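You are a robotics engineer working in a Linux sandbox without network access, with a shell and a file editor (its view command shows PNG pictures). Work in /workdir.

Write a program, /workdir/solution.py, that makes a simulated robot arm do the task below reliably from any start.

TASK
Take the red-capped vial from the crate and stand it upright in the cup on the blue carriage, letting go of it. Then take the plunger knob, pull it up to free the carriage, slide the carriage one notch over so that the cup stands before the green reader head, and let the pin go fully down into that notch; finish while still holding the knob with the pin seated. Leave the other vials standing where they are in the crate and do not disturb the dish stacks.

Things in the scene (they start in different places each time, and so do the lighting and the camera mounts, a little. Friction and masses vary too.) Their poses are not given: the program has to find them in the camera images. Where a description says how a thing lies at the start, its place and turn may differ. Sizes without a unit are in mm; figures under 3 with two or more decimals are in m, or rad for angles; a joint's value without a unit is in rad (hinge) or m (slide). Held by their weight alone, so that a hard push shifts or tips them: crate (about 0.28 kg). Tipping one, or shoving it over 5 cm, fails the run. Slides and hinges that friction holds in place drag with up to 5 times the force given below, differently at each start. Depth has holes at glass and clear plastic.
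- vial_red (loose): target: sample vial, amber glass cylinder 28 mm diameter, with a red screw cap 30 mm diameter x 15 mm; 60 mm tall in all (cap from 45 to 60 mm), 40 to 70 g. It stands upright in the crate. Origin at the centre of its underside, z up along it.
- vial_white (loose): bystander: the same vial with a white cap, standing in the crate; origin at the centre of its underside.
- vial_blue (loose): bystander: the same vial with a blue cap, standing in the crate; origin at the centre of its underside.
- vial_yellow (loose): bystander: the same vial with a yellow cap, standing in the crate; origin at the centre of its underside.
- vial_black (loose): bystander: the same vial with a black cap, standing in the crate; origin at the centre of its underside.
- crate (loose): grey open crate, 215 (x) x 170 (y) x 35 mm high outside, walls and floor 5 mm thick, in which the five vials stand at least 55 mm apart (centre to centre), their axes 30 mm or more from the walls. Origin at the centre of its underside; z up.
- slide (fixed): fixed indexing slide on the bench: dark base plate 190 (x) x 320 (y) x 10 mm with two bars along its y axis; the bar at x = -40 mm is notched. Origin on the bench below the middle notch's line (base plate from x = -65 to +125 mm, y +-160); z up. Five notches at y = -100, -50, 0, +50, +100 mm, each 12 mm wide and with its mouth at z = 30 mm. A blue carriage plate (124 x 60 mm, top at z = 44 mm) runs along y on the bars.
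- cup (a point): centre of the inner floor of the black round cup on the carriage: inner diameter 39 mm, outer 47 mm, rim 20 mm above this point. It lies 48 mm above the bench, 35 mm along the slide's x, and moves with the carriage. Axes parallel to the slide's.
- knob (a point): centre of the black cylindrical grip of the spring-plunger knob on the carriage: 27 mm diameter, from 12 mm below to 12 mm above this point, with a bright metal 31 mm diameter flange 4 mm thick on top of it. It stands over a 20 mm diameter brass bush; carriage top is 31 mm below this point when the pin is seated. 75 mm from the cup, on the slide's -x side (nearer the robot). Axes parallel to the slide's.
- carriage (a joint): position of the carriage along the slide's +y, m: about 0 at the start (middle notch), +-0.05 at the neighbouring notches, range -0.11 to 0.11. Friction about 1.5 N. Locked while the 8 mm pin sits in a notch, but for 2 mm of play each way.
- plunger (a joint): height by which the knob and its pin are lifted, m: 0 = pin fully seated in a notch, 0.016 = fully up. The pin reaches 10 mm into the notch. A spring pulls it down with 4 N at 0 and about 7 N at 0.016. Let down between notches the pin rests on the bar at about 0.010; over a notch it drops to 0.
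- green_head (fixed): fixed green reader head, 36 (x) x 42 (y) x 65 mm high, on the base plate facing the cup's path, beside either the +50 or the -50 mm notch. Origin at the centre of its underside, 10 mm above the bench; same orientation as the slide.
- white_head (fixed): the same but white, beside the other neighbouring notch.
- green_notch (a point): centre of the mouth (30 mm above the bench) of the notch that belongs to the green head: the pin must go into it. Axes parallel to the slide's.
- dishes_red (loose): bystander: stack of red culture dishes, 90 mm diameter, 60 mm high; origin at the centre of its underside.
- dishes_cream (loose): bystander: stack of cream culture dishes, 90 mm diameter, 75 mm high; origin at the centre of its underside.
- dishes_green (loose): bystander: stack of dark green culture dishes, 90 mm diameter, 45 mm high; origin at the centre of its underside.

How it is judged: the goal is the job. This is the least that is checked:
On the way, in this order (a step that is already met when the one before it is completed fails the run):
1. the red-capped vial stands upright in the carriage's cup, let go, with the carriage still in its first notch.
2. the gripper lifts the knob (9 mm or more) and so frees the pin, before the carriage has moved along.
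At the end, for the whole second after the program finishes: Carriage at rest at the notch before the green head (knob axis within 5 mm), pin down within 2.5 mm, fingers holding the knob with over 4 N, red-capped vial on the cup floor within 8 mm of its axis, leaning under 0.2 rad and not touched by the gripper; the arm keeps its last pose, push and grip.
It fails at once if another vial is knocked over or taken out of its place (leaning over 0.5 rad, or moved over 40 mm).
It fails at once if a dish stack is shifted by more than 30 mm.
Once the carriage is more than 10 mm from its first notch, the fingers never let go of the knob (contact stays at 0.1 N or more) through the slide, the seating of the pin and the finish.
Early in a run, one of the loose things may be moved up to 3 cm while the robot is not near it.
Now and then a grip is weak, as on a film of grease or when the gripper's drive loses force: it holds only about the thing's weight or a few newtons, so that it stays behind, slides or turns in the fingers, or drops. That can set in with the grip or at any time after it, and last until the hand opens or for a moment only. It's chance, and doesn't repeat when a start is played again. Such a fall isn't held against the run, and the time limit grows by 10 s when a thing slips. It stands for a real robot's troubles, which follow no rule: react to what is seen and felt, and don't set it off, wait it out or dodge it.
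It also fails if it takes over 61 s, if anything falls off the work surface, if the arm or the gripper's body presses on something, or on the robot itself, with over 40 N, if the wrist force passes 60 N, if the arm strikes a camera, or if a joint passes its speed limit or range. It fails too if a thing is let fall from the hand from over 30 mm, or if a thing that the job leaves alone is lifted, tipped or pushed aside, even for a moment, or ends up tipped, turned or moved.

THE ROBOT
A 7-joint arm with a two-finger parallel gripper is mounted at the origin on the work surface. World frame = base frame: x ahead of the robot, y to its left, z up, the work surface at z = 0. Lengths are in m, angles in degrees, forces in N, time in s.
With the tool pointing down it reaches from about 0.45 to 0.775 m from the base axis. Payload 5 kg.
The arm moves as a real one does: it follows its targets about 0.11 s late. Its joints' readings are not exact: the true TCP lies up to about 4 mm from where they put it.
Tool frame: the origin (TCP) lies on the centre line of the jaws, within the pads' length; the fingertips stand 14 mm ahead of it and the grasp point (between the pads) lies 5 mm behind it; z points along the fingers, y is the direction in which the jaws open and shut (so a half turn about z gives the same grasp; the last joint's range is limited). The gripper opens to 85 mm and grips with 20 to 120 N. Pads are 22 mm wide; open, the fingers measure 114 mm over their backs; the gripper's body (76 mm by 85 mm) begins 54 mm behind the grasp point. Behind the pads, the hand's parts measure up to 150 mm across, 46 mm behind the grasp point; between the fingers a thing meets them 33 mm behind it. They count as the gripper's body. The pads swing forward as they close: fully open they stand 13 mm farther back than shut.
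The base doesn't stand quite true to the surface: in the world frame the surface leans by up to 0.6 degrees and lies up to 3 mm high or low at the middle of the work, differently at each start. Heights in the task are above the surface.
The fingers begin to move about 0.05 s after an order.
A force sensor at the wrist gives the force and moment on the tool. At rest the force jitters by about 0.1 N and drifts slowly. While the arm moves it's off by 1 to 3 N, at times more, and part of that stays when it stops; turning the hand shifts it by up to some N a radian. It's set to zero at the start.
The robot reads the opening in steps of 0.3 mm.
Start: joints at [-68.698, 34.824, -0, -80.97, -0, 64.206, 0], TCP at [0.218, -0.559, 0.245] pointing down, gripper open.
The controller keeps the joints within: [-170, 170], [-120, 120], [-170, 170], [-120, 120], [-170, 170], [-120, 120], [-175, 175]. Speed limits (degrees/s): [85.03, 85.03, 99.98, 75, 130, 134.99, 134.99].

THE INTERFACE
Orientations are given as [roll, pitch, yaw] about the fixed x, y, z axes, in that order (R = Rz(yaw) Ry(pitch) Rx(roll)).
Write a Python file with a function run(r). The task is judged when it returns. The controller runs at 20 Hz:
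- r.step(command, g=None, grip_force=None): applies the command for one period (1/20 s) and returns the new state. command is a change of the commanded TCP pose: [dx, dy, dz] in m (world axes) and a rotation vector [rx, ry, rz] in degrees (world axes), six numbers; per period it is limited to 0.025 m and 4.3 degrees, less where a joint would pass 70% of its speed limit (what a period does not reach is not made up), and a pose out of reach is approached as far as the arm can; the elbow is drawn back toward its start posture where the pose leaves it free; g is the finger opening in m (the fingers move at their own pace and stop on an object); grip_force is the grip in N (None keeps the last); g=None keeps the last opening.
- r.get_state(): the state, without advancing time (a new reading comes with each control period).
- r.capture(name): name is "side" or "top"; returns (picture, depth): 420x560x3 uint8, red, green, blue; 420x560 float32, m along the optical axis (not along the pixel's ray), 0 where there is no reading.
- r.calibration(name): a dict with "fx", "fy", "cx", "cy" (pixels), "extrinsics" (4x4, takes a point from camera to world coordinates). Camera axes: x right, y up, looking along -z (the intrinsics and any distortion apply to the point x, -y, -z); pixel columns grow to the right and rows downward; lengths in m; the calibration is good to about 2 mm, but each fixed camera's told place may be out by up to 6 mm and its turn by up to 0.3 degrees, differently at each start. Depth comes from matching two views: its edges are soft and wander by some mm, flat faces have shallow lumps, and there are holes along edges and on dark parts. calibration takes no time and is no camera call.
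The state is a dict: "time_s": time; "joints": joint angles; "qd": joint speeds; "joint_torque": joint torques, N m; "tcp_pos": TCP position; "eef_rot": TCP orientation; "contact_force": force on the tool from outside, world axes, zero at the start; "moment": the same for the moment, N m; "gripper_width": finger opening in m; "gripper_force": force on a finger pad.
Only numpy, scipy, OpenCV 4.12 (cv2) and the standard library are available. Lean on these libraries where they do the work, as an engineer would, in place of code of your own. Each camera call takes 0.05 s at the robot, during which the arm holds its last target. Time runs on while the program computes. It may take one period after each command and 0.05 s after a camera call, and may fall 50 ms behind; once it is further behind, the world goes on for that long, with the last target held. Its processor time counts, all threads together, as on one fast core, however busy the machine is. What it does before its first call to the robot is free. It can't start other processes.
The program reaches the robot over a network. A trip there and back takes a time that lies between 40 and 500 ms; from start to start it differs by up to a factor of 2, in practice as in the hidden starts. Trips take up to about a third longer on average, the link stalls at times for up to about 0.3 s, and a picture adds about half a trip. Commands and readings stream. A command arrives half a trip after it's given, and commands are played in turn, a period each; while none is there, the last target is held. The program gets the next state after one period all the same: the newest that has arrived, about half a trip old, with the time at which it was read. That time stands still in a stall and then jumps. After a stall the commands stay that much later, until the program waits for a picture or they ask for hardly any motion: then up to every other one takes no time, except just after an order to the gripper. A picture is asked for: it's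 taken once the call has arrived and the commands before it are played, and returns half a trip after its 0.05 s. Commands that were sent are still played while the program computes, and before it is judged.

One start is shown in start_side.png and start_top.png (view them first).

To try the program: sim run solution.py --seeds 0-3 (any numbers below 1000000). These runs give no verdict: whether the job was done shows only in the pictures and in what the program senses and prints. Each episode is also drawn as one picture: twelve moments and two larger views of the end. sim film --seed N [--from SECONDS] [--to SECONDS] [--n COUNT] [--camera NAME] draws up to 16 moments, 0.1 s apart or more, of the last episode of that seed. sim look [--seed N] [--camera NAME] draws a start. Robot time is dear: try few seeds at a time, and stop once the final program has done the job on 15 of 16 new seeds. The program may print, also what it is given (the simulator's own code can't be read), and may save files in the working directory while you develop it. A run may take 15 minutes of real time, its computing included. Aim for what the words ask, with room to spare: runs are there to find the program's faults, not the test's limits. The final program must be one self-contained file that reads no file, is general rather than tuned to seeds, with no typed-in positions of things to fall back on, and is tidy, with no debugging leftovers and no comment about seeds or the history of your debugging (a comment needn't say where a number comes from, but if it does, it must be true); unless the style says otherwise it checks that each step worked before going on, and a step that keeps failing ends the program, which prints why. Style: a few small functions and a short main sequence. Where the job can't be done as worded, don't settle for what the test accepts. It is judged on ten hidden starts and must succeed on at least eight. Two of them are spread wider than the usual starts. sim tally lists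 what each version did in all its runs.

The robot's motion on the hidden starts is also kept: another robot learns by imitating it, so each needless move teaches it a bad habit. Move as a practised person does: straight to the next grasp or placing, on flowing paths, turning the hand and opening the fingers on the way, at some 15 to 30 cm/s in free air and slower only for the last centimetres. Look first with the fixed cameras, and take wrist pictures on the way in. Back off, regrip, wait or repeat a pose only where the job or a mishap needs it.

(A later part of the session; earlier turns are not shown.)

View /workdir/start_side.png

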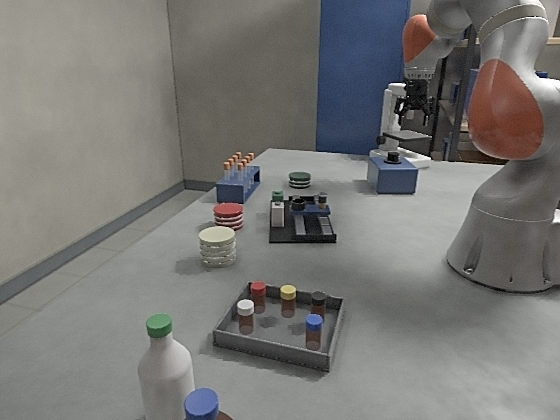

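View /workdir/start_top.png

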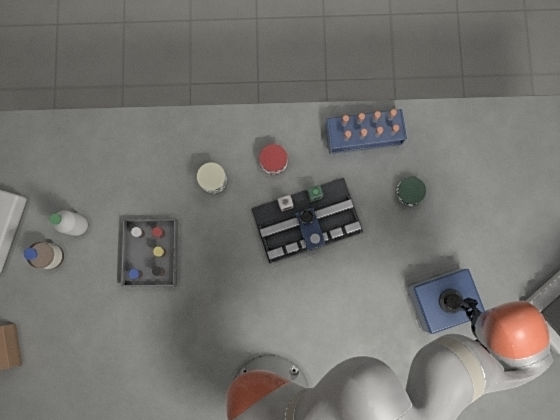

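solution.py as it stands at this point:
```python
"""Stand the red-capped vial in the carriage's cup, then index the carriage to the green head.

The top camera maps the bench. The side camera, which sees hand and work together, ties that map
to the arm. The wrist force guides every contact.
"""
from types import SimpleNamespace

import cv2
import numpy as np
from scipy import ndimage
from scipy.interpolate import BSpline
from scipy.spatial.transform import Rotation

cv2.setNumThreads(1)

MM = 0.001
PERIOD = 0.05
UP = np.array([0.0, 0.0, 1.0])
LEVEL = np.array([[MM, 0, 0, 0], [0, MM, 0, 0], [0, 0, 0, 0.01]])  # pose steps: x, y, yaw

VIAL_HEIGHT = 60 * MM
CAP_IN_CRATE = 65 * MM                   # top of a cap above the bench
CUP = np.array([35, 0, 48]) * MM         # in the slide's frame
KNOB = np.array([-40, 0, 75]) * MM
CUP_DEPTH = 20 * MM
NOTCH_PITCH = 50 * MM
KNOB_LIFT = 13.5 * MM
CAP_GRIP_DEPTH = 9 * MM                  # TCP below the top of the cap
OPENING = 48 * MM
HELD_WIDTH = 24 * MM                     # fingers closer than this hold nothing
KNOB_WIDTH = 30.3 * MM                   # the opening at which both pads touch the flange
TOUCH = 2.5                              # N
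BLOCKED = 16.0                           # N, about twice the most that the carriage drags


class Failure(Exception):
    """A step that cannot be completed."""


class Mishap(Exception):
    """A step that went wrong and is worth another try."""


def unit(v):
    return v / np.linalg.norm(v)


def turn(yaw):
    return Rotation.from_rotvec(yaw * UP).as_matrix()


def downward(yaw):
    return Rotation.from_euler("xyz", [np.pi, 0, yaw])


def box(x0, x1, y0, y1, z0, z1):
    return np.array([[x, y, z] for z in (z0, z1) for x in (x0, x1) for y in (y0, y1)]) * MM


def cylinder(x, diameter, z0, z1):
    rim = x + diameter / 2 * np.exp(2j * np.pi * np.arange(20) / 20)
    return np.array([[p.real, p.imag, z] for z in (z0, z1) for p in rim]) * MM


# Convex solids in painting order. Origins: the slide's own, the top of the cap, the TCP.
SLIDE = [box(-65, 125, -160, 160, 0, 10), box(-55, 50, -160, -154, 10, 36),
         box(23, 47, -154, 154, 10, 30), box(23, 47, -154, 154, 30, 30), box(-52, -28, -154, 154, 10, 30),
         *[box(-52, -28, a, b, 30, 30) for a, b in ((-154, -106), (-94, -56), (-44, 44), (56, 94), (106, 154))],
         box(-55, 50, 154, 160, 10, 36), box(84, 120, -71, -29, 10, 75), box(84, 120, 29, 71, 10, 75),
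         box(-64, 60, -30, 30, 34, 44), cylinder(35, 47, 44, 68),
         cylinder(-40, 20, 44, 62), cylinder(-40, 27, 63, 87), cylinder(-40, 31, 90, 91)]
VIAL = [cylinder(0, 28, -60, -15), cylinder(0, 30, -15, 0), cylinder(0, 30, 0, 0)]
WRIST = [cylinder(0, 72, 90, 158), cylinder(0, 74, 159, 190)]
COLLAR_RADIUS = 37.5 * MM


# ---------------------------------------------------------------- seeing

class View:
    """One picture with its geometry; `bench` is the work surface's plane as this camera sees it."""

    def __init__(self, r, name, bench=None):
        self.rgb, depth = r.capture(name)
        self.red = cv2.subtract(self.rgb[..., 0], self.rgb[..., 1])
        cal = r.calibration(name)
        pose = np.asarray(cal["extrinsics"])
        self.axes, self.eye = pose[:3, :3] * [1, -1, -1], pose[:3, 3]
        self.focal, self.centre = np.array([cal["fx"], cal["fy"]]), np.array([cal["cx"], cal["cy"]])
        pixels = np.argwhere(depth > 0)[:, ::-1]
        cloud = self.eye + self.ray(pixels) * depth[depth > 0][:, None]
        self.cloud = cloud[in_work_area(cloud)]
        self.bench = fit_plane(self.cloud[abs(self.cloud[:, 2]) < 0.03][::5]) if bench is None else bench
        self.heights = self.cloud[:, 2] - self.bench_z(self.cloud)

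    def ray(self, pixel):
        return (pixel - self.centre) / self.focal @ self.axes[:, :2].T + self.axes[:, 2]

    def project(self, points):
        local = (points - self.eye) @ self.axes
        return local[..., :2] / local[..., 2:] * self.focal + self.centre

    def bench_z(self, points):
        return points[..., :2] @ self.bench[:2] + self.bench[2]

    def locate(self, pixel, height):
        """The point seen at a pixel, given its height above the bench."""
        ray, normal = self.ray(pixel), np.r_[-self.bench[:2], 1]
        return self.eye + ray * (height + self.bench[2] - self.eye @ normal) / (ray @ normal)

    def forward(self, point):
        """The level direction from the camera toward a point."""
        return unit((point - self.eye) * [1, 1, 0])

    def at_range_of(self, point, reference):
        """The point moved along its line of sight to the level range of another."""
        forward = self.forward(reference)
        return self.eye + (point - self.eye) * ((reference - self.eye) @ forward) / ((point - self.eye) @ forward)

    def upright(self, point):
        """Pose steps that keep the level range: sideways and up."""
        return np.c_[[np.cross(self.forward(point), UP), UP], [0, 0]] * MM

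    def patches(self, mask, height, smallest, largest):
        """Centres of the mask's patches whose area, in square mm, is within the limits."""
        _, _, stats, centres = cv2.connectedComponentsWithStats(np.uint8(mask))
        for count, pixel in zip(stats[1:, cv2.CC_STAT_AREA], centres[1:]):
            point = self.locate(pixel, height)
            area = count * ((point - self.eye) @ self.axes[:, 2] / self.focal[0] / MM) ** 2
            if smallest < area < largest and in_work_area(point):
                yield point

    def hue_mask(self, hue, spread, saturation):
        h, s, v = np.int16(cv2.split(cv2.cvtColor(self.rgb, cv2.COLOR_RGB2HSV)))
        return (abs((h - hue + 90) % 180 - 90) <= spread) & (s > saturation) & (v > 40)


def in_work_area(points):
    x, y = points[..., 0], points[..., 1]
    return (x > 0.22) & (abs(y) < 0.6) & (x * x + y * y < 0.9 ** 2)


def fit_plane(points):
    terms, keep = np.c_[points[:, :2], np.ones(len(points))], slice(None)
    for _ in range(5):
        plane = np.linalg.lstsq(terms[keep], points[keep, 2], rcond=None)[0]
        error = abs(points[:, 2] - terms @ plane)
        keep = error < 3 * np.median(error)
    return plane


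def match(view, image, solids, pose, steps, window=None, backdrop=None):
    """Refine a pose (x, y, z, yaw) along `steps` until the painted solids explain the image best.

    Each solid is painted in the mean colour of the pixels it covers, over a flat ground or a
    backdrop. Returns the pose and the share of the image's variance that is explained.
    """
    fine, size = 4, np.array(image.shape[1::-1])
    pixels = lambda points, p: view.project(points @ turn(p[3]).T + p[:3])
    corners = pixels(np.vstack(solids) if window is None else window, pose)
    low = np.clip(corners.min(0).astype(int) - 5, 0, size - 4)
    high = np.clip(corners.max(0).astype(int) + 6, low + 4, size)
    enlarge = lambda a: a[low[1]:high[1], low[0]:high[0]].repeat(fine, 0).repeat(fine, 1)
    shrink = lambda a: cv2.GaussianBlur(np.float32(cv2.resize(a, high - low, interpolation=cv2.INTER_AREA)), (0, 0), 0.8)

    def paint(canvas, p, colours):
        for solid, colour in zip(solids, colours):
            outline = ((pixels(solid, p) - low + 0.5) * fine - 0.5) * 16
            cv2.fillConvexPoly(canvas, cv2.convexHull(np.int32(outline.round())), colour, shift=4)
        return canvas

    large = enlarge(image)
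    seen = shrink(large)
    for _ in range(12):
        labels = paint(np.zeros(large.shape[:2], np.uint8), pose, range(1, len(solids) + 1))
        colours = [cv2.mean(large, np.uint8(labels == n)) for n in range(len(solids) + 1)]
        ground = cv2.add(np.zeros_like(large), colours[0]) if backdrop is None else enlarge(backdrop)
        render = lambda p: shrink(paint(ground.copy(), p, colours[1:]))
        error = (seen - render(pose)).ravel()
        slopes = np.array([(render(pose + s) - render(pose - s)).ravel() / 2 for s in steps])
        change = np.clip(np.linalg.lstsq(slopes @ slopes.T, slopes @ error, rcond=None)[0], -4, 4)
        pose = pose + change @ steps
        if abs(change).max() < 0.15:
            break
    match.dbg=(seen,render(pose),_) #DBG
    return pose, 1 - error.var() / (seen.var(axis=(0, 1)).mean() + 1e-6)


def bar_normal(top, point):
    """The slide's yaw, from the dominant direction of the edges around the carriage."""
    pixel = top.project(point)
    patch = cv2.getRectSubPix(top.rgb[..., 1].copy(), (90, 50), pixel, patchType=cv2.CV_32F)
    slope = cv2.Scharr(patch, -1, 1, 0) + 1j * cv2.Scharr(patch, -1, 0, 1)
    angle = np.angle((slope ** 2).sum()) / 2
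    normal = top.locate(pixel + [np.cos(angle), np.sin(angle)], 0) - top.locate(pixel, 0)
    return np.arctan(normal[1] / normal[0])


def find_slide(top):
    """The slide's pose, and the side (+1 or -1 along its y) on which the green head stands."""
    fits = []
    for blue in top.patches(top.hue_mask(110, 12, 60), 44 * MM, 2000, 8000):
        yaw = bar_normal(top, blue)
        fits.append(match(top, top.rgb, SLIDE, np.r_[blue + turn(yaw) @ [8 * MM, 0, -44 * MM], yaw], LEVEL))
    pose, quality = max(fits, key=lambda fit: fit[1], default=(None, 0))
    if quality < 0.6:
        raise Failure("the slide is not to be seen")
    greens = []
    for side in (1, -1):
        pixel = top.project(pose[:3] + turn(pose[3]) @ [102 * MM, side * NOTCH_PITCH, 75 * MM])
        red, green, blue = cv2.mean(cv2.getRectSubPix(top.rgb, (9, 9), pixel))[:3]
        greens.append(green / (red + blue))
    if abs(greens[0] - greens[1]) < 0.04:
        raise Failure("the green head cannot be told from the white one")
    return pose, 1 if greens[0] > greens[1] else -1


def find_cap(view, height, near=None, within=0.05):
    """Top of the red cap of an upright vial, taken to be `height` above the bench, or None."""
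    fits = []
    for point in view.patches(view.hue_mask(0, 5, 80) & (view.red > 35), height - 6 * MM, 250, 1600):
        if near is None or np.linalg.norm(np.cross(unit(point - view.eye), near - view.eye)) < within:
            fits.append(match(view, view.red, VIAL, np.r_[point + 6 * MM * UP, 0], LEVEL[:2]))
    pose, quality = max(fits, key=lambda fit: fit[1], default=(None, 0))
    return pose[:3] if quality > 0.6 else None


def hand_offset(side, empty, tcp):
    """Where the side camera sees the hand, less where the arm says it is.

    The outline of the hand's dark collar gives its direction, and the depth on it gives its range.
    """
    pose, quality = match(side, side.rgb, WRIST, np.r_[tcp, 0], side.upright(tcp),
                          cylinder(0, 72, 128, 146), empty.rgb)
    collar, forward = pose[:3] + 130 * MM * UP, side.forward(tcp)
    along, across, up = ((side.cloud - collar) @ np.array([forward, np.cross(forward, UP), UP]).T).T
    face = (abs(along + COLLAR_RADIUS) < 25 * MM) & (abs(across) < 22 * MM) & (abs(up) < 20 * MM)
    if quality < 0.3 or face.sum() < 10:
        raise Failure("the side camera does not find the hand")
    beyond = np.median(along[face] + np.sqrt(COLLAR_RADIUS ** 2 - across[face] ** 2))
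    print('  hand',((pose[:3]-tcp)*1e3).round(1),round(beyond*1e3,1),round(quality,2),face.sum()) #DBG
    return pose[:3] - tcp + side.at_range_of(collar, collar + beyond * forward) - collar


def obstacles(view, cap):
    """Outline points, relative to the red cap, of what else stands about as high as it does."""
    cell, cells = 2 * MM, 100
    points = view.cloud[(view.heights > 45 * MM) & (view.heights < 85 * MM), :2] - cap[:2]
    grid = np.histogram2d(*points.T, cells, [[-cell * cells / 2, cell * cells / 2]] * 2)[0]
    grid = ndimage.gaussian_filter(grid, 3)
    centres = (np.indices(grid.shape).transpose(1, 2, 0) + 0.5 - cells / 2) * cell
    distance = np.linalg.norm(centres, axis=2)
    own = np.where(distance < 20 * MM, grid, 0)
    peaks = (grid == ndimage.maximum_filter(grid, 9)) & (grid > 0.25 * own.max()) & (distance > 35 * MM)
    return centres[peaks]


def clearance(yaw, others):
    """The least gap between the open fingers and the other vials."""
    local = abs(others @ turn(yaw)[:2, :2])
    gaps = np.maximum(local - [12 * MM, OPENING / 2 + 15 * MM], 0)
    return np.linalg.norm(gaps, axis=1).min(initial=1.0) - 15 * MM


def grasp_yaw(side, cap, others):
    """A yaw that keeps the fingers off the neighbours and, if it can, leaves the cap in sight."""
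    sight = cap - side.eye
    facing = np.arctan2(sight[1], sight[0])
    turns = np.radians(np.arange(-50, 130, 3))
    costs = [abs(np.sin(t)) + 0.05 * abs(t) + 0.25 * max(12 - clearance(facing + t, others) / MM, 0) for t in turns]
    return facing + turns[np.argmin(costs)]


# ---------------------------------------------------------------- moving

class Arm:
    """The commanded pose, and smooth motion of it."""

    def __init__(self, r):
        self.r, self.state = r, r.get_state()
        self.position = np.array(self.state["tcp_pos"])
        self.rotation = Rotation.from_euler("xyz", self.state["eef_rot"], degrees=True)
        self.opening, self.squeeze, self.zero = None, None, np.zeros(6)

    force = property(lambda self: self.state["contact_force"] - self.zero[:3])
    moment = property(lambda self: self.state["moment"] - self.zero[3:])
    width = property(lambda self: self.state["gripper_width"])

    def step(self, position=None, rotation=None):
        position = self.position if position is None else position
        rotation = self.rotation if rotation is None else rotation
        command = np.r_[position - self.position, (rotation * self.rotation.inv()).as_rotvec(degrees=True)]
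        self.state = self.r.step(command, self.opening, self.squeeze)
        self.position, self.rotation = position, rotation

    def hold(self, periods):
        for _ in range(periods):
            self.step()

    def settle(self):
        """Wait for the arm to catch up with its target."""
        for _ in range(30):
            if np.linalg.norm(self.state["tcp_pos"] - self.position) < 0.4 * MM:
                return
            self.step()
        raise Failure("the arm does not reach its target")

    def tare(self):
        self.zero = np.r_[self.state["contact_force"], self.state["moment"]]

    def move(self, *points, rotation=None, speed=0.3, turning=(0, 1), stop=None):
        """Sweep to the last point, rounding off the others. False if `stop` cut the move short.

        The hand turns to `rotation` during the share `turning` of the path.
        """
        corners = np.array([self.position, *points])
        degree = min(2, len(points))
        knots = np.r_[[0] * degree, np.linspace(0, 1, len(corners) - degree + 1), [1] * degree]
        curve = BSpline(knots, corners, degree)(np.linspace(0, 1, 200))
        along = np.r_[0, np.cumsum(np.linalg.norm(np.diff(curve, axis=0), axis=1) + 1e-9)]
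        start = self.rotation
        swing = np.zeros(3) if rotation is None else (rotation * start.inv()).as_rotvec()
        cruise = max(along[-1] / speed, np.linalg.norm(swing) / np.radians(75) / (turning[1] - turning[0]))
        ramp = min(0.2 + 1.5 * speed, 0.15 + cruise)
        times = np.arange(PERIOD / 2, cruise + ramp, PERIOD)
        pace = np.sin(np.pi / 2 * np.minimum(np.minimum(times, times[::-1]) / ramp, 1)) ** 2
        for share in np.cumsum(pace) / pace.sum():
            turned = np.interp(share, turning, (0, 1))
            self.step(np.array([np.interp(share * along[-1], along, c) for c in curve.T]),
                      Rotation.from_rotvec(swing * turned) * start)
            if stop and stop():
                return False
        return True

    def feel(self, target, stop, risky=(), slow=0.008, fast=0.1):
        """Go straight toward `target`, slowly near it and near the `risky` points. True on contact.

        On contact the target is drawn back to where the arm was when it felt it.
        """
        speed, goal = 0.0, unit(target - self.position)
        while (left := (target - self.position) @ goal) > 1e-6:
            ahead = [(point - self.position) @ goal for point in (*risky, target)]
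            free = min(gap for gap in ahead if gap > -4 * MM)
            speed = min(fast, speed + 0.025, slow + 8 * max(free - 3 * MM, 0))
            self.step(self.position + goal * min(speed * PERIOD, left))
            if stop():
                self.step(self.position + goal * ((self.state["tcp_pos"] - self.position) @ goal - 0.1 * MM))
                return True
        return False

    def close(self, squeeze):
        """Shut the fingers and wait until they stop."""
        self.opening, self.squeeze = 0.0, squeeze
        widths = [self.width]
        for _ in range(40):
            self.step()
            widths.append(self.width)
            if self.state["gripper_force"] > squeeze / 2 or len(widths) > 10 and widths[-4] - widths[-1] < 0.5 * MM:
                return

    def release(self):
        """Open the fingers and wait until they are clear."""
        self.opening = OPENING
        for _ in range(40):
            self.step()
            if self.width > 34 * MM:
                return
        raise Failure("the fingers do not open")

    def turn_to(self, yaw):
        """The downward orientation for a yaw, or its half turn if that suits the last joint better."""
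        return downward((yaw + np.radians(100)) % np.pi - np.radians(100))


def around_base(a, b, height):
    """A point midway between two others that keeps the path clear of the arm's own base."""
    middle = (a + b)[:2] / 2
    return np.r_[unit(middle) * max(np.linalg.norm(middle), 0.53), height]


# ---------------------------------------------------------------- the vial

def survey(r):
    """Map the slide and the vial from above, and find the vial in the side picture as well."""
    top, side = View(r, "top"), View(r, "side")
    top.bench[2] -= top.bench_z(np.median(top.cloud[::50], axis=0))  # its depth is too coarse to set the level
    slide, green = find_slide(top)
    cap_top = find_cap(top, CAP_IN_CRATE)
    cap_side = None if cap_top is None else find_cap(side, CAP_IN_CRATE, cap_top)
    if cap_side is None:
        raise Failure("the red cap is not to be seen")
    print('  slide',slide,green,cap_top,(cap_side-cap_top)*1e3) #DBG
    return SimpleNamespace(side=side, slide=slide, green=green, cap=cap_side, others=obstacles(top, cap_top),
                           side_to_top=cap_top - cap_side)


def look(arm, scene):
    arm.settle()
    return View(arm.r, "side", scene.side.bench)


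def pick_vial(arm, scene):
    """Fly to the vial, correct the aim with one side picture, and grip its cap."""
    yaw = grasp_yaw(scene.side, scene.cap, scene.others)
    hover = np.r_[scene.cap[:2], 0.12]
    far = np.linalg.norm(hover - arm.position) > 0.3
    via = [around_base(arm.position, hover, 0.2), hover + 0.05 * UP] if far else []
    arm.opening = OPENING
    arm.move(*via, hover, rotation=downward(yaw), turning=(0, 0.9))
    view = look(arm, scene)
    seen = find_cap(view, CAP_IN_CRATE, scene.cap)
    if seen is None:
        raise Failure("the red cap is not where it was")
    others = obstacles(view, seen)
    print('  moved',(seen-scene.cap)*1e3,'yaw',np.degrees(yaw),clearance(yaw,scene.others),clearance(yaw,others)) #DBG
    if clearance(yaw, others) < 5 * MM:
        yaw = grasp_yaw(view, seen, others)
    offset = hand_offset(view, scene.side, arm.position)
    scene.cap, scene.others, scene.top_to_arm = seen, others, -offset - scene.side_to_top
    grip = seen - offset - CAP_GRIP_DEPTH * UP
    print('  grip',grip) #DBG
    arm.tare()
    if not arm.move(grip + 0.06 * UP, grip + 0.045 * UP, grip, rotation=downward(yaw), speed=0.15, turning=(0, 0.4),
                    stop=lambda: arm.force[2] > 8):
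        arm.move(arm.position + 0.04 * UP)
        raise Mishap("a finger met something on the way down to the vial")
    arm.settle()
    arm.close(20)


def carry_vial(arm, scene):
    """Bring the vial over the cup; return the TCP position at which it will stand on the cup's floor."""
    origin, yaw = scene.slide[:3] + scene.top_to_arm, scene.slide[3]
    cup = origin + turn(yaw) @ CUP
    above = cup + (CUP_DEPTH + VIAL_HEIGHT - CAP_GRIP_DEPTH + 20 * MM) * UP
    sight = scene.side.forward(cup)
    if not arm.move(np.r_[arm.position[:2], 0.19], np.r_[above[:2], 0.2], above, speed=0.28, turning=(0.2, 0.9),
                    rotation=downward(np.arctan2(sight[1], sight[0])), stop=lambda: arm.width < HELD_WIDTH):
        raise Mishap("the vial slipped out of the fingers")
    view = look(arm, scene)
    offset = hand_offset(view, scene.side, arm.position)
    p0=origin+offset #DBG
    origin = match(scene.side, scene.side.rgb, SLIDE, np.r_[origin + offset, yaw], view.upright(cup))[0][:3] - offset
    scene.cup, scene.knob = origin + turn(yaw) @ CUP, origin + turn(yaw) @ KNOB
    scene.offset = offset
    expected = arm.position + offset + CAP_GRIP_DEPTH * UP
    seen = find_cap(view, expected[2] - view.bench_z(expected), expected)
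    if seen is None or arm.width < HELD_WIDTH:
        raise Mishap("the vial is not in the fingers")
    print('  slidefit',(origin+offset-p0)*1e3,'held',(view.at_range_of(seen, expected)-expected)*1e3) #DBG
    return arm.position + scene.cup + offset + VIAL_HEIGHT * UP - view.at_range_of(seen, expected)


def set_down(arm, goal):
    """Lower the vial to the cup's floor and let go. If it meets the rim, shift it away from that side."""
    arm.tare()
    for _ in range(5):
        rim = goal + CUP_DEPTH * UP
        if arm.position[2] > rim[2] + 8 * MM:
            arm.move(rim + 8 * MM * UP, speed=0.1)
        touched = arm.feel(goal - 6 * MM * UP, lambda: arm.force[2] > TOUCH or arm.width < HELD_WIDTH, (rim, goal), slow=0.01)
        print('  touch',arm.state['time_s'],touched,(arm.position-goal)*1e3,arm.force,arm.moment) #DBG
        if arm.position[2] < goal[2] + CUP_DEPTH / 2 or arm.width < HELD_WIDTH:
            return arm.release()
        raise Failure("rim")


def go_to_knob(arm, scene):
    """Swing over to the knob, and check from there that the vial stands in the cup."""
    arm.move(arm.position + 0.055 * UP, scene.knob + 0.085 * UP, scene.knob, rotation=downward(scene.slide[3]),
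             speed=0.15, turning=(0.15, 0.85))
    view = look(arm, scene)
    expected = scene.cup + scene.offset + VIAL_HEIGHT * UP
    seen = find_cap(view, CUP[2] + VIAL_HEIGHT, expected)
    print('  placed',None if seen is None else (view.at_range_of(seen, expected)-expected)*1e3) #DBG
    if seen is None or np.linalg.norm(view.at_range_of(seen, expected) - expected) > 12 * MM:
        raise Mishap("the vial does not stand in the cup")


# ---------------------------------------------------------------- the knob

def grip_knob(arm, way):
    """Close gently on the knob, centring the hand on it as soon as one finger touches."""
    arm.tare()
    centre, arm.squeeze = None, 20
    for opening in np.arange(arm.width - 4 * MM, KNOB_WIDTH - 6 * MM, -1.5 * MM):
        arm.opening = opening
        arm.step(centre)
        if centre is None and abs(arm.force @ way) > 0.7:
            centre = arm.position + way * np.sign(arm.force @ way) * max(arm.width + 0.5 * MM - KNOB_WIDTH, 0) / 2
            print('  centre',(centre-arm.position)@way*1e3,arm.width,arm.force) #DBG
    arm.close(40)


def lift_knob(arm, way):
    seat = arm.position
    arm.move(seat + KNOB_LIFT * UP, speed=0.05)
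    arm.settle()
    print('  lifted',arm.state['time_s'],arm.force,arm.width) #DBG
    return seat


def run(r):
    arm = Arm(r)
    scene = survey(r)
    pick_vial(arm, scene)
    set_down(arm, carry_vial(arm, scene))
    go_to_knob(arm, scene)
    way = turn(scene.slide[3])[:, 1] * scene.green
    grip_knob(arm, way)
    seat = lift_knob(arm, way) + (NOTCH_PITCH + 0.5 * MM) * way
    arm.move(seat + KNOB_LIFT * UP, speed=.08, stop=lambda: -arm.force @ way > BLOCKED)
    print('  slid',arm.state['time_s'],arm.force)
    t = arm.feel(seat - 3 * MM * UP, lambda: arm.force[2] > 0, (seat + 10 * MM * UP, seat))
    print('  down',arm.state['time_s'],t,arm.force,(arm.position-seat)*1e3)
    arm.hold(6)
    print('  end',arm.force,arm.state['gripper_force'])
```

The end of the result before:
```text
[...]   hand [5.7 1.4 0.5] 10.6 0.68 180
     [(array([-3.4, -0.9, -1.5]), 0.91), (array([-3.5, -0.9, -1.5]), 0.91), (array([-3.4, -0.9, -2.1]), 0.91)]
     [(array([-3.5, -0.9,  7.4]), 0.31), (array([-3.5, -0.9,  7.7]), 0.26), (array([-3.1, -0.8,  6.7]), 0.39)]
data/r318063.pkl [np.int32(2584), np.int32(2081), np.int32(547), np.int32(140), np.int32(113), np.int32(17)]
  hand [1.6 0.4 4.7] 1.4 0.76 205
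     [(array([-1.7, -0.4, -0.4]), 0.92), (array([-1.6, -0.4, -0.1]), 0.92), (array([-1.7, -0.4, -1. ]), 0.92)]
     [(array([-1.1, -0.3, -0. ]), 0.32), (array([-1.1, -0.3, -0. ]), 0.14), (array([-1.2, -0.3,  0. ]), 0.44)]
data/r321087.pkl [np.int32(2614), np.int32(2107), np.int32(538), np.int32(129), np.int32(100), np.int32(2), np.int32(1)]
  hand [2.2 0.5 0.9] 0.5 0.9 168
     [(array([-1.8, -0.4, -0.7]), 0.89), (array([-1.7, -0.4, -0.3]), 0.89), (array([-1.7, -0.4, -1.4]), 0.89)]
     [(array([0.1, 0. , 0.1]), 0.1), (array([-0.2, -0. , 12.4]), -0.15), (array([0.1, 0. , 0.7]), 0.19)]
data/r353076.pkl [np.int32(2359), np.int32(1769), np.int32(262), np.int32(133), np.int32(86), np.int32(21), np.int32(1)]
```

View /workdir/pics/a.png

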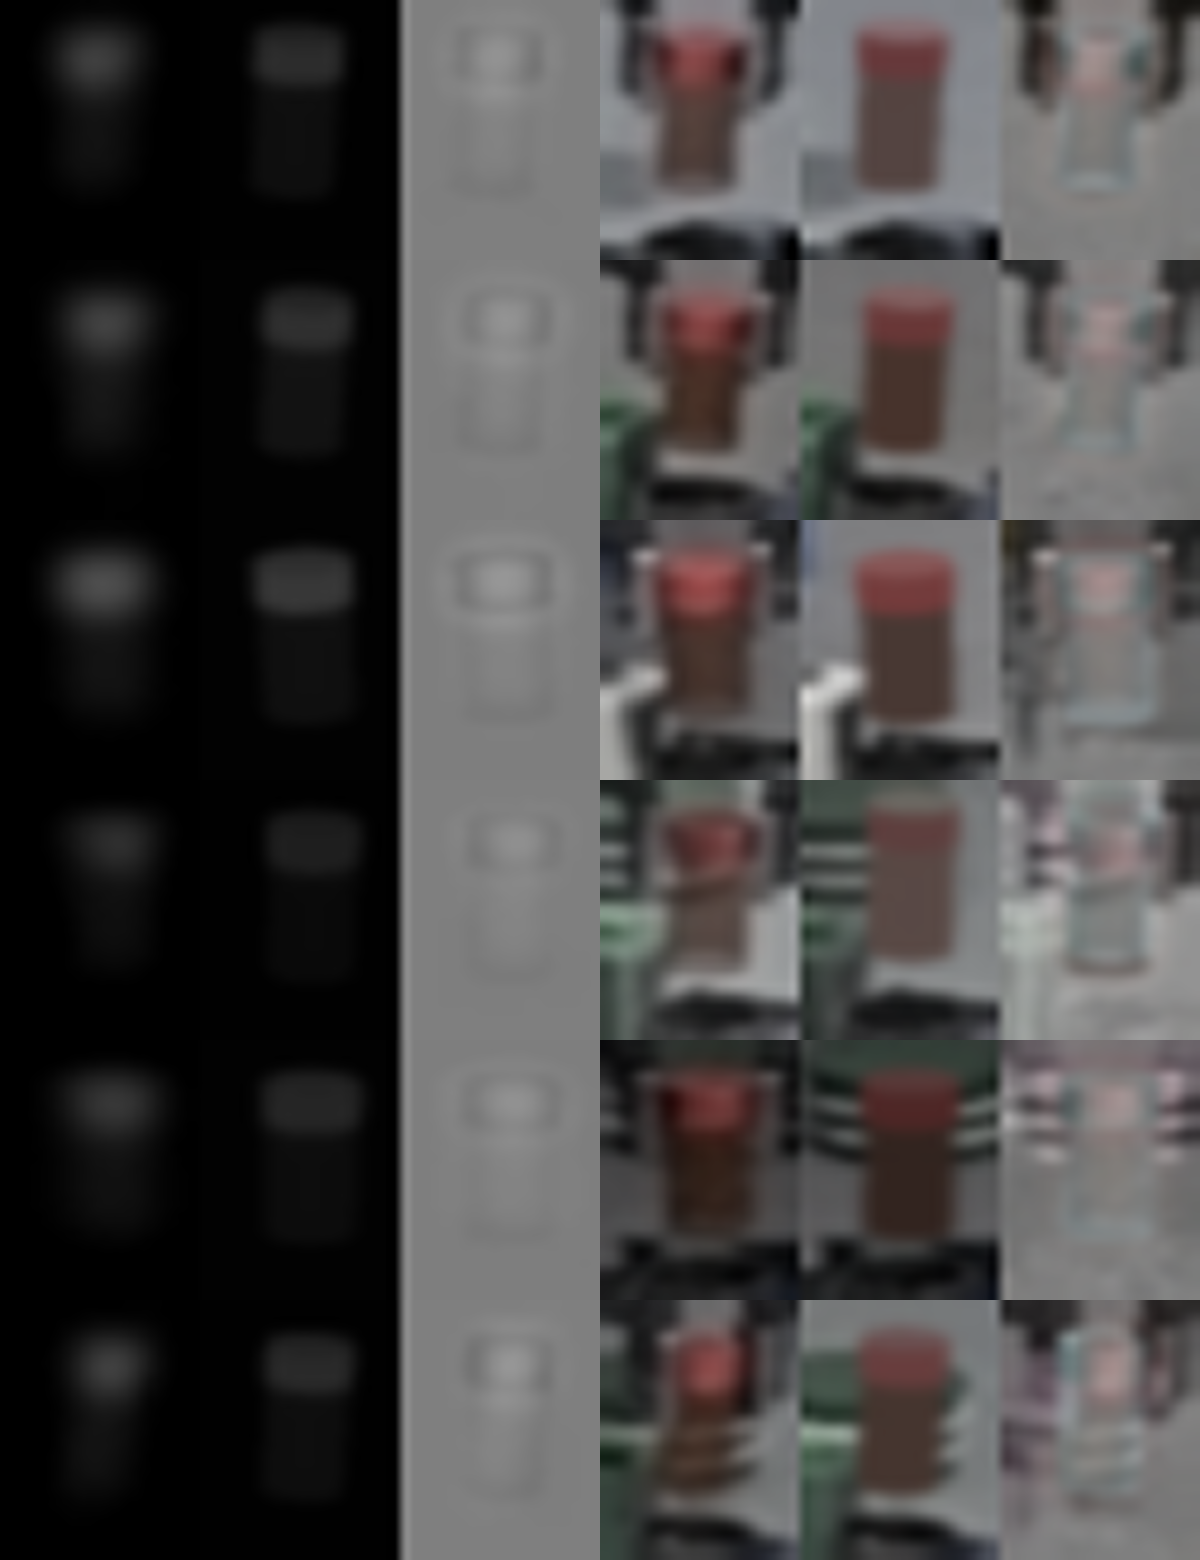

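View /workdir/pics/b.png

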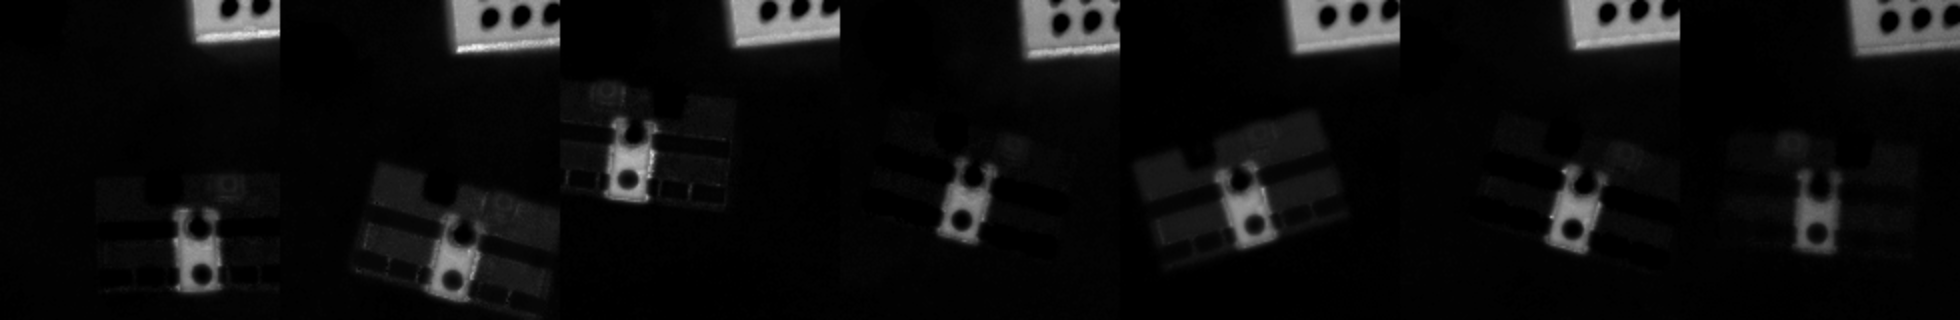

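```bash
cd /workdir; cat > ed.py <<'E'
s=open('solution.py').read()
def rep(a,b):
    global s
    assert s.count(a)==1,(s.count(a),a)
    s=s.replace(a,b)
def between(a,b,new):
    global s
    i=s.index(a);j=s.index(b,i) if b else len(s)
    s=s[:i]+new+s[j:]
def save(): open('solution.py','w').write(s)
E
python3 - <<'E'
from ed import *
between("    def hue_mask","def in_work_area","")
import ed; ed.s=ed.s.replace("yield point\n\ndef","yield point\n\n\ndef")
between('''    fits = []
    for blue in''','    greens = []','''    red, _, blue = cv2.split(np.float32(top.rgb) / np.median(top.rgb[::8, ::8], axis=(0, 1)).astype(np.float32))
    blueness = (blue - red) / (blue + red + 0.2)
    for point in (p for level in (0.1, 0.07, 0.14, 0.05) for p in top.patches(blueness > level, 44 * MM, 1800, 9000)):
        yaw = bar_normal(top, point)
        pose, quality = match(top, top.rgb, SLIDE, np.r_[point + turn(yaw) @ [10 * MM, 0, -44 * MM], yaw], LEVEL)
        if quality > 0.65:
            break
    else:
        raise Failure("the slide is not to be seen")
    print('  slide q',quality) #DBG
''')
between("    fits = []\n    for point in view.patches(view.hue","        if near is None",'''    mask = (view.red > 30) & (np.int16(view.rgb[..., 1]) - view.rgb[..., 2] < 0.2 * view.red)  # red, not orange
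    fits = []
    for point in view.patches(mask, height - 6 * MM, 200, 1800):
''')
rep("def hand_offset",'''def cap_near(side, expected):
    """The top of the red cap, at the range at which it is expected, or None."""
    fits = [match(side, side.red, VIAL, np.r_[expected - drop * UP, 0], side.upright(expected)) for drop in (0, 14 * MM)]
    pose, quality = max(fits, key=lambda fit: fit[1])
    red = cv2.getRectSubPix(side.red, (5, 5), side.project(pose[:3] - 7 * MM * UP)).mean()
    print('  cap_near',(pose[:3]-expected)*1e3,quality,red) #DBG
    return pose[:3] if quality > 0.6 and red > 15 else None


def hand_offset''')
between("    def settle","    def tare",'''    def settle(self):
        """Wait for the arm to catch up with its target."""
        for _ in range(40):
            error = np.linalg.norm(self.state["tcp_pos"] - self.position)
            if error < 0.7 * MM or error < 3 * MM and abs(self.state["qd"]).max() < 0.3:
                return
            self.step()
        raise Failure("the arm does not reach its target")

''')
between("    def feel","    def close",'''    def feel(self, target, stop, risky, slow=0.007, fast=0.06):
        """Go straight to `target`, slowly past the `risky` points. True if `stop` ended it early.

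        On stopping, the target is drawn back to where the arm was at that moment.
        """
        speed, heading = 0.0, unit(target - self.position)
        while (left := (target - self.position) @ heading) > 1e-6:
            gaps = [(point - self.position) @ heading for point in risky]
            free = min([gap - 2.5 * MM for gap in gaps if gap > -4 * MM] + [left])
            speed = min(fast, speed + 0.015, slow + 7 * max(free, 0))
            self.step(self.position + heading * min(speed * PERIOD, left))
            if stop():
                self.step(self.position + heading * ((self.state["tcp_pos"] - self.position) @ heading))
                return True
        return False

''')
between("    def turn_to","def around_base","")
ed.s=ed.s.replace('do not open")\n\ndef','do not open")\n\n\ndef')
rep("BLOCKED = 16.0                           # N, about twice the most that the carriage drags","BLOCKED = 18.0                           # N, well over the most that the carriage drags\nSENSOR_HEIGHT = 0.21                     # force sensor above the TCP")
between("    p0=origin+offset #DBG","# ---------------------------------------------------------------- the knob",'''    p0=origin+offset #DBG
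    origin = match(scene.side, scene.side.rgb, SLIDE, np.r_[origin + offset, yaw], view.upright(cup),
                   box(-64, 120, -50, 50, 30, 80))[0][:3] - offset
    scene.cup, scene.knob, scene.offset = origin + turn(yaw) @ CUP, origin + turn(yaw) @ KNOB, offset
    cap = cap_near(view, arm.position + offset + CAP_GRIP_DEPTH * UP)
    if cap is None or arm.width < HELD_WIDTH:
        raise Mishap("the vial is not in the fingers")
    cap = match(view, view.rgb, VIAL, np.r_[cap, 0], view.upright(cap)[:1], cylinder(0, 28, -50, -40), scene.side.rgb)[0][:3]
    print('  slidefit',(origin+offset-p0)*1e3,'held',(cap-arm.position-offset-CAP_GRIP_DEPTH*UP)*1e3) #DBG
    return arm.position + scene.cup + offset + VIAL_HEIGHT * UP - cap


def set_down(arm, goal):
    """Lower the vial to the cup's floor and let go. If it meets the rim, shift it away from that side."""
    arm.tare()
    for _ in range(5):
        rim = goal + CUP_DEPTH * UP
        arm.move(rim + 6 * MM * UP, speed=0.1)
        if not arm.feel(goal + 10 * MM * UP, lambda: arm.force[2] > TOUCH, [rim], slow=0.012):
            arm.feel(goal - 6 * MM * UP, lambda: arm.force[2] > TOUCH or arm.width < HELD_WIDTH, [goal])
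            print('  touch',arm.state['time_s'],(arm.position-goal)*1e3,arm.force,arm.moment) #DBG
            return arm.release()
        moment = arm.moment + np.cross((SENSOR_HEIGHT + VIAL_HEIGHT - CAP_GRIP_DEPTH) * UP, arm.force)
        print('  rim',arm.state['time_s'],(arm.position-goal)*1e3,arm.force,arm.moment,np.cross(UP,moment)/arm.force[2]*1e3) #DBG
        arm.move(arm.position + 4 * MM * UP, speed=0.05)
        goal = goal - 4 * MM * unit(np.cross(UP, moment))
    raise Failure("the vial keeps meeting the cup's rim")


def go_to_knob(arm, scene):
    """Swing over to the knob, and check from there that the vial stands in the cup."""
    arm.move(arm.position + 0.055 * UP, scene.knob + 0.085 * UP, scene.knob, rotation=downward(scene.slide[3]),
             speed=0.15, turning=(0.15, 0.85))
    expected = scene.cup + scene.offset + VIAL_HEIGHT * UP
    cap = cap_near(look(arm, scene), expected)
    if cap is None or np.linalg.norm(cap - expected) > 10 * MM:
        raise Mishap("the vial does not stand in the cup")


''')
between("def lift_knob",None,'''def slide_carriage(arm, way):
    """Lift the knob and slide it one notch along `way`; return the TCP position that seats the pin there."""
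    for _ in range(3):
        grip_knob(arm, way)
        start = arm.position
        raised = start + KNOB_LIFT * UP
        arm.move(raised, speed=0.05)
        arm.settle()
        print('  lifted',arm.state['time_s'],arm.force,arm.width,arm.state['gripper_force']) #DBG
        if arm.width > HELD_WIDTH and arm.force[2] < -SPRING:
            travel = (NOTCH_PITCH + 0.5 * MM) * way  # a little over, as the hand gives under the drag
            arm.feel(raised + travel, lambda: -arm.force @ way > BLOCKED, [raised + 2 * MM * way], slow=0.015, fast=0.09)
            print('  slid',arm.state['time_s'],arm.force,(arm.position-raised)@way) #DBG
            if (arm.position - raised) @ way > 8 * MM:
                return start + travel
        print("the knob slipped before the pin was free; taking it again")
        arm.move(raised, speed=0.05)
        arm.release()
        arm.move(start, speed=0.08)
        arm.settle()
    raise Failure("the pin does not come free")


def seat_pin(arm, seat, way):
    """Lower the pin into the notch. If it stops high, feel along the bar for the notch or its walls."""
    walled = False
    for _ in range(4):
        landed = arm.feel(arm.position * [1, 1, 0] + (seat[2] - 3 * MM) * UP, lambda: arm.force[2] > 0,
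                          [seat + 10 * MM * UP, seat], slow=0.009)
        print('  down',arm.state['time_s'],landed,arm.force,(arm.position-seat)*1e3) #DBG
        if walled or landed and arm.position[2] < seat[2] + 5 * MM:
            return
        arm.step(arm.position - 0.2 * MM * UP)
        arm.hold(4)
        for heading in (way, -way):
            end = np.r_[seat[:2], arm.position[2]] + 7 * MM * heading
            if arm.feel(end, lambda: arm.force[2] < -SPRING or -arm.force @ heading > BLOCKED, [], fast=0.01):
                walled = -arm.force @ heading > BLOCKED
                print('  probe',walled,arm.force,(arm.position-seat)*1e3) #DBG
                arm.move(arm.position + (-2.5 if walled else 1) * MM * heading, speed=0.02)
                break
        else:
            raise Failure("the pin does not find the notch")
    raise Failure("the pin does not go down")


def run(r):
    arm = Arm(r)
    scene = survey(r)
    pick_vial(arm, scene)
    set_down(arm, carry_vial(arm, scene))
    go_to_knob(arm, scene)
    way = turn(scene.slide[3])[:, 1] * scene.green
    seat_pin(arm, slide_carriage(arm, way), way)
    arm.hold(4)
    print('  end',arm.force,arm.state['gripper_force'])
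''')
rep("TOUCH = 2.5 ","SPRING = 3.5                             # N, a pull that shows the hand is carrying the knob\nTOUCH = 2.5 ")
save()
E
cat solution.py wrap.py > test.py; sim run test.py --seeds 3-12 | grep -v -e 'drawn' -e printed
```

```text
seed 3: ran (18.86 s, 0.06 s of it while the program computed)
  peaks (forces smoothed over 0.04 s; joint_speed as a share of its limit): {'wrist_N': 30.41, 'joint_speed': 0.53}
      slide q 0.8661449
      slide [ 0.4222 -0.2285 -0.0006  0.0469] -1 [0.5195 0.3188 0.0648] [-2.6603 11.8169  3.4619]
      moved [ 0.9016 -0.3136  0.0006] yaw -72.7532279418928 0.012088557899792067 0.015623809470358154
      hand [0.4 0.2 7. ] -7.6 0.86 388
      grip [0.5201 0.323  0.0498]
      hand [ 0.1  0.  10.1] -9.3 0.72 173
      cap_near [2.3724 0.4145 1.7709] 0.91661227 51.96
      slidefit [-0.0299 -0.0052 -0.8297] held [0.7557 0.1287 1.7709]
      touch 11.05 [0.     0.     0.4299] [-4.0202  0.21   20.4276] [ 0.0277  0.7963 -0.0016]
      cap_near [ 1.3903  0.2428 -0.4416] 0.8944117 59.16
      centre 2.319999999999987 0.03444 [-0.0948 -2.1154  1.0107]
      lifted 14.8167 [ 0.1735  5.235  -6.5995] 0.028987 40.32877743244171
      slid 15.9167 [ 0.3709  6.8264 -7.1966] 0.0505
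      down 17.3167 True [-2.8568  7.3106 25.6993] [-0.      0.      0.2261]
      end [-1.4896  5.7046 10.4117] 41.031534075737
    LOG 309984
seed 4: ran (18.16 s, 0.06 s of it while the program computed)
  peaks (forces smoothed over 0.04 s; joint_speed as a share of its limit): {'wrist_N': 31.7, 'joint_speed': 0.47}
      slide q 0.8259878
      slide [ 0.5195 -0.1191  0.0001 -0.2576] -1 [0.4596 0.3195 0.065 ] [ 5.9288 -7.047  -6.2709]
      moved [-0.3434  0.0043  0.0046] yaw -70.70220389280418 0.01183458573987909 0.010042199617087542
      hand [1.4 0.4 0.9] 6.2 0.81 453
      grip [0.4621 0.3181 0.0513]
      hand [5.7 1.4 0.9] 11.4 0.68 175
      cap_near [-3.6024 -0.9056 -2.2203] 0.91131586 41.72
      slidefit [-0.3702 -0.091  -2.8203] held [-0.6393 -0.171  -2.2203]
      touch 10.75 [0.     0.     0.7272] [-1.1463  0.9925 15.7169] [ 0.175   0.4391 -0.0008]
      cap_near [-1.8074 -0.4537  2.332 ] 0.8889263 44.08
      centre 0.023999999999999067 0.029848 [-0.3345 -1.1738  1.1541]
      lifted 14.1167 [ 0.9307 -3.8619 -6.5005] 0.026403999999999997 41.22523874044418
      slid 15.2167 [ 3.4257  3.2822 -6.9139] 0.0505
      down 16.6167 True [-2.8861  5.4048 27.0739] [0.     0.     0.3049]
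      end [0.3932 4.4776 5.3386] 42.15848386287689
    LOG 314847
seed 5: ran (18.24 s, 0.05 s of it while the program computed)
  peaks (forces smoothed over 0.04 s; joint_speed as a share of its limit): {'wrist_N': 32.78, 'joint_speed': 0.47}
      slide q 0.8795156
      slide [ 0.5752 -0.0449 -0.0001 -0.133 ] 1 [0.4826 0.2828 0.0678] [-4.1843  6.6035  3.7047]
      moved [-0.0497  0.1872  0.0053] yaw -70.8886062252644 0.0359051431789188 0.026456304946038622
      hand [-0.1 -0.   5.6] -6.5 0.87 391
      grip [0.4804 0.2835 0.0546]
      hand [1.3 0.5 6. ] -11.7 0.89 216
      cap_near [ 0.3711  0.1286 -0.6075] 0.9267075 69.36
      slidefit [ 1.6817  0.5806 -0.1981] held [ 0.3667  0.1271 -0.6075]
      touch 10.6083 [ 0.     0.    -0.064] [-2.5281  0.4818 14.4321] [ 0.0034  0.5951 -0.0168]
      cap_near [ 0.4093  0.1427 -0.0417] 0.9036675 74.2
      centre -3.468000000000006 0.036736 [-0.5217 -3.6498  2.645 ]
      lifted 14.1167 [ 2.0417  4.9649 -5.7725] 0.028987 41.22816324234009
      slid 15.2667 [ 1.3031 -5.3853 -6.567 ] 0.0505
      down 16.6667 True [-3.7369 -5.4862 23.3444] [0.     0.     0.6445]
      end [-1.9527 -5.1235  8.5205] 41.83988034725189
    LOG 313557
seed 6: ran (18.12 s, 0.06 s of it while the program computed)
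  peaks (forces smoothed over 0.04 s; joint_speed as a share of its limit): {'wrist_N': 46.02, 'joint_speed': 0.51}
      slide q 0.85828614
      slide [ 0.5067 -0.1599  0.0005 -0.0698] 1 [0.5878 0.253  0.0634] [ 3.1543 -1.558   3.7281]
      moved [-0.2802 -0.6884  0.001 ] yaw -95.2708001456638 0.012187336215532116 0.010646976430723057
      hand [1.6 0.7 7.1] 0.1 0.75 327
      grip [0.5891 0.2501 0.0511]
      hand [-0.7 -0.2  7.7] 2.5 0.74 139
      cap_near [0.6434 0.1521 1.496 ] 0.9329768 35.96
      slidefit [ 0.5074  0.1203 -4.0857] held [2.7398 0.649  1.496 ]
      touch 10.2667 [0.     0.     2.7574] [-1.1759  0.941  18.9498] [0.1885 0.4933 0.0099]
      cap_near [-0.6824 -0.1616 -0.1621] 0.85965616 28.24
      centre 5.620500000000003 0.041040999999999994 [-0.2291  0.8435  0.8729]
      lifted 13.9 [ 0.786  -5.0355 -6.6218] 0.026403999999999997 43.595697060227394
      slid 15.0083 [ 4.593  -5.9452 -7.0635] 0.05050000000000001
      down 16.5583 True [-3.7789 -4.5054 37.4181] [ 0.      0.     -0.6693]
      end [ 0.8808 -5.666   7.2804] 44.67701716348529
    LOG 353076
seed 7: ran (18.42 s, 0.12 s of it while the program computed)
  peaks (forces smoothed over 0.04 s; joint_speed as a share of its limit): {'wrist_N': 44.21, 'joint_speed': 0.47}
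      slide q 0.80475384
      slide [ 0.5588 -0.0405  0.0005 -0.1656] -1 [0.5528 0.2635 0.0681] [0.6552 7.5869 2.3948]
      moved [-0.1124  0.5635  0.0042] yaw -32.3191596155728 0.011908419558025376 0.007695445054467086
      hand [2.5 1.1 5.3] -4.6 0.91 347
      grip [0.5527 0.2663 0.0547]
      hand [4.5 1.5 5.3] -3.2 0.94 213
      cap_near [0.4169 0.1444 0.159 ] 0.9174261 32.6
      slidefit [-1.1529 -0.3935 -0.3778] held [1.0877 0.3769 0.159 ]
      touch 10.175 [0.     0.     0.9311] [-1.9928 -1.6758 13.7497] [-0.3186  0.4197  0.0003]
      cap_near [0.2939 0.1014 1.8566] 0.9170959 58.84
      centre 4.1855 0.038171 [-0.929  -4.1953  2.459 ]
      lifted 14.1 [ 1.4527  6.1923 -6.7366] 0.028987 41.4509242773056
      slid 15.2167 [ 1.4547  6.3947 -6.911 ] 0.05049999999999999
      down 16.8 True [-3.9042  7.6011 22.7668] [ 0.     -0.     -0.2336]
      end [-5.5684  7.6178 18.4317] 42.264413237571716
    LOG 291790
seed 8: ran (18.02 s, 0.12 s of it while the program computed)
  peaks (forces smoothed over 0.04 s; joint_speed as a share of its limit): {'wrist_N': 45.35, 'joint_speed': 0.52}
      slide q 0.91918325
      slide [ 0.5056 -0.1773  0.0003  0.1669] 1 [0.5071 0.1593 0.0648] [-3.8442 -2.8439  2.1532]
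      moved [-0.2389  0.0358  0.0028] yaw -74.14976278471659 0.019162816043729596 0.027389510795362226
      hand [-1.7 -0.4  8.8] 3.7 0.95 336
      grip [0.5038 0.1606 0.0503]
      hand [0.2 0.  9.2] 7.7 0.85 176
      cap_near [-1.0738 -0.2354  2.7416] 0.9198824 39.68
      slidefit [-1.5977 -0.3499 -4.5925] held [2.3094 0.5029 2.7416]
      rim 8.2083 [ 0.      0.     26.8677] [ 0.421  -0.0301  9.052 ] [ 0.0408 -0.0442  0.0028] [-7.2548  5.3706  0.    ]
      touch 10.0583 [0.     0.     7.0592] [-7.5263  3.9856 54.4216] [0.5619 1.5074 0.0133]
      cap_near [-1.9487 -0.4243  5.9883] 0.91859454 50.8
      centre -0.8850000000000093 0.03157 [ 0.4218 -3.5935  0.9742]
      lifted 13.875 [ 0.9568 -0.1678 -6.9289] 0.026403999999999997 43.690828420221806
      slid 14.975 [ 0.0045 -6.7381 -6.8798] 0.050499999999999996
      down 16.475 True [-6.3544 -5.3088 31.0965] [-0.     -0.     -0.5845]
      end [-2.5696 -6.6703  6.7831] 44.80228411965072
    LOG 341424
seed 9: ran (18.84 s, 0.05 s of it while the program computed)
  peaks (forces smoothed over 0.04 s; joint_speed as a share of its limit): {'wrist_N': 21.46, 'joint_speed': 0.51}
      slide q 0.9129464
      slide [ 0.578  -0.1815  0.0002  0.1638] 1 [0.474  0.3089 0.0641] [-6.9017  4.2854 -7.7741]
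      moved [ 0.0886 -0.2182 -0.0024] yaw -53.07909673671819 0.012757547925687247 0.00981507091665498
      hand [ 4.2  1.1 -2.6] -4.5 0.73 454
      grip [0.4642 0.3075 0.0482]
      hand [ 7.4  2.  -3.9] -2.6 0.89 187
      cap_near [-0.1827 -0.0507 -0.0997] 0.9251065 50.04
      slidefit [ 0.3499  0.0947 -1.1088] held [ 0.2325  0.0644 -0.0997]
      touch 10.7917 [0.     0.     0.8614] [-0.1612  0.0306  3.2392] [0.0227 0.0525 0.0063]
      cap_near [-0.4362 -0.1212  1.0171] 0.8929376 57.76
      centre -2.6069999999999993 0.035013999999999997 [ 0.409  -2.0045  1.8511]
      lifted 14.7333 [ 1.88    1.8616 -6.4418] 0.0287 42.456859946250916
      slid 15.8833 [ 2.1362 -2.5078 -7.0017] 0.050499999999999975
      down 17.2833 True [-1.4125 -1.9273 15.2078] [0.     0.     0.3585]
      end [-0.1634 -2.0868  3.7292] 41.735297441482544
    LOG 325672
seed 10: ran (17.75 s)
  peaks (forces smoothed over 0.04 s; joint_speed as a share of its limit): {'wrist_N': 24.23, 'joint_speed': 0.46}
      slide q 0.8652455
      slide [ 0.4869 -0.0601 -0.0001 -0.2116] -1 [0.5012 0.3041 0.0677] [-2.1192  3.8673 -1.4702]
      moved [-0.1377  0.5488  0.0079] yaw -63.00222120461191 0.012516895563759591 0.010772969909187437
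      hand [3.7 1.1 2.6] -5.0 0.5 401
      grip [0.4966 0.3026 0.0527]
      hand [2.8 0.6 2.8] -4.1 0.77 194
      cap_near [-0.8895 -0.1926  0.2277] 0.91641355 41.12
      slidefit [3.2475 0.694  0.1548] held [-0.7662 -0.166   0.2277]
      touch 10.1917 [0.     0.     1.1362] [-2.5719  1.3337 18.9599] [ 0.0999  0.6461 -0.0093]
      cap_near [0.3269 0.0718 1.3252] 0.9023156 41.88
      centre 1.6025000000000018 0.033005 [-1.3329 -4.696   2.8869]
      lifted 13.6583 [ 2.0082  5.911  -6.6294] 0.0287 42.513638734817505
      slid 14.8083 [ 1.0491  5.8062 -7.7372] 0.0505
      down 16.2083 True [-2.6225  6.7305 19.0591] [ 0.     -0.      0.2363]
      end [-1.4443  6.523   4.8893] 41.536206007003784
    LOG 352291
seed 11: ran (17.15 s, 0.15 s of it while the program computed)
  peaks (forces smoothed over 0.04 s; joint_speed as a share of its limit): {'wrist_N': 41.11, 'joint_speed': 0.51}
      slide q 0.8079196
      slide [ 0.4157 -0.2253  0.0012 -0.2841] 1 [0.4052 0.1519 0.0645] [13.139   6.495   0.5615]
      moved [ 0.1625 -1.7686  0.0045] yaw -54.96914054749479 0.013102021888143193 0.003790874550588852
      hand [5.6 1.  9.3] -0.4 0.91 344
      grip [0.413  0.1552 0.0466]
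      hand [10.3  1.6  8.4] 0.1 0.82 183
      cap_near [-1.5503 -0.249   2.9626] 0.92718834 30.72
      slidefit [-5.0113 -0.761  -0.5618] held [-0.4581 -0.075   2.9626]
      touch 9.6417 [0.     0.     3.3968] [-6.0929  2.2166 40.7533] [ 0.3022  1.3131 -0.018 ]
      cap_near [-1.8295 -0.286   2.0117] 0.8990799 47.8
      centre -3.7549999999999906 0.037309999999999996 [-1.3201 -3.5869  2.5323]
      lifted 13.0583 [ 1.6947  2.8103 -6.5152] 0.028987 41.2941974401474
      slid 14.1583 [ 0.8134 -3.9433 -7.098 ] 0.05049999999999999
      down 15.6083 True [-3.6179 -2.1407 28.8215] [ 0.     -0.     -0.0687]
      end [-1.2048 -3.4692  8.2508] 41.830233335494995
    LOG 303269
seed 12: stopped at 0.23 s: the program stopped with an error, or used up its computing time (0.23 s)
  peaks (forces smoothed over 0.04 s; joint_speed as a share of its limit): {'wrist_N': 0.02, 'joint_speed': 0.0}
    Traceback (most recent call last):
      File "/workdir/test.py", line 574, in run
        try: _run(s)
             ~~~~^^^
      File "/workdir/test.py", line 551, in run
        scene = survey(r)
      File "/workdir/test.py", line 398, in survey
        raise Failure("the red cap is not to be seen")
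    program.Failure: the red cap is not to be seen
      slide q 0.8345021
    LOG 311187
10 run
```

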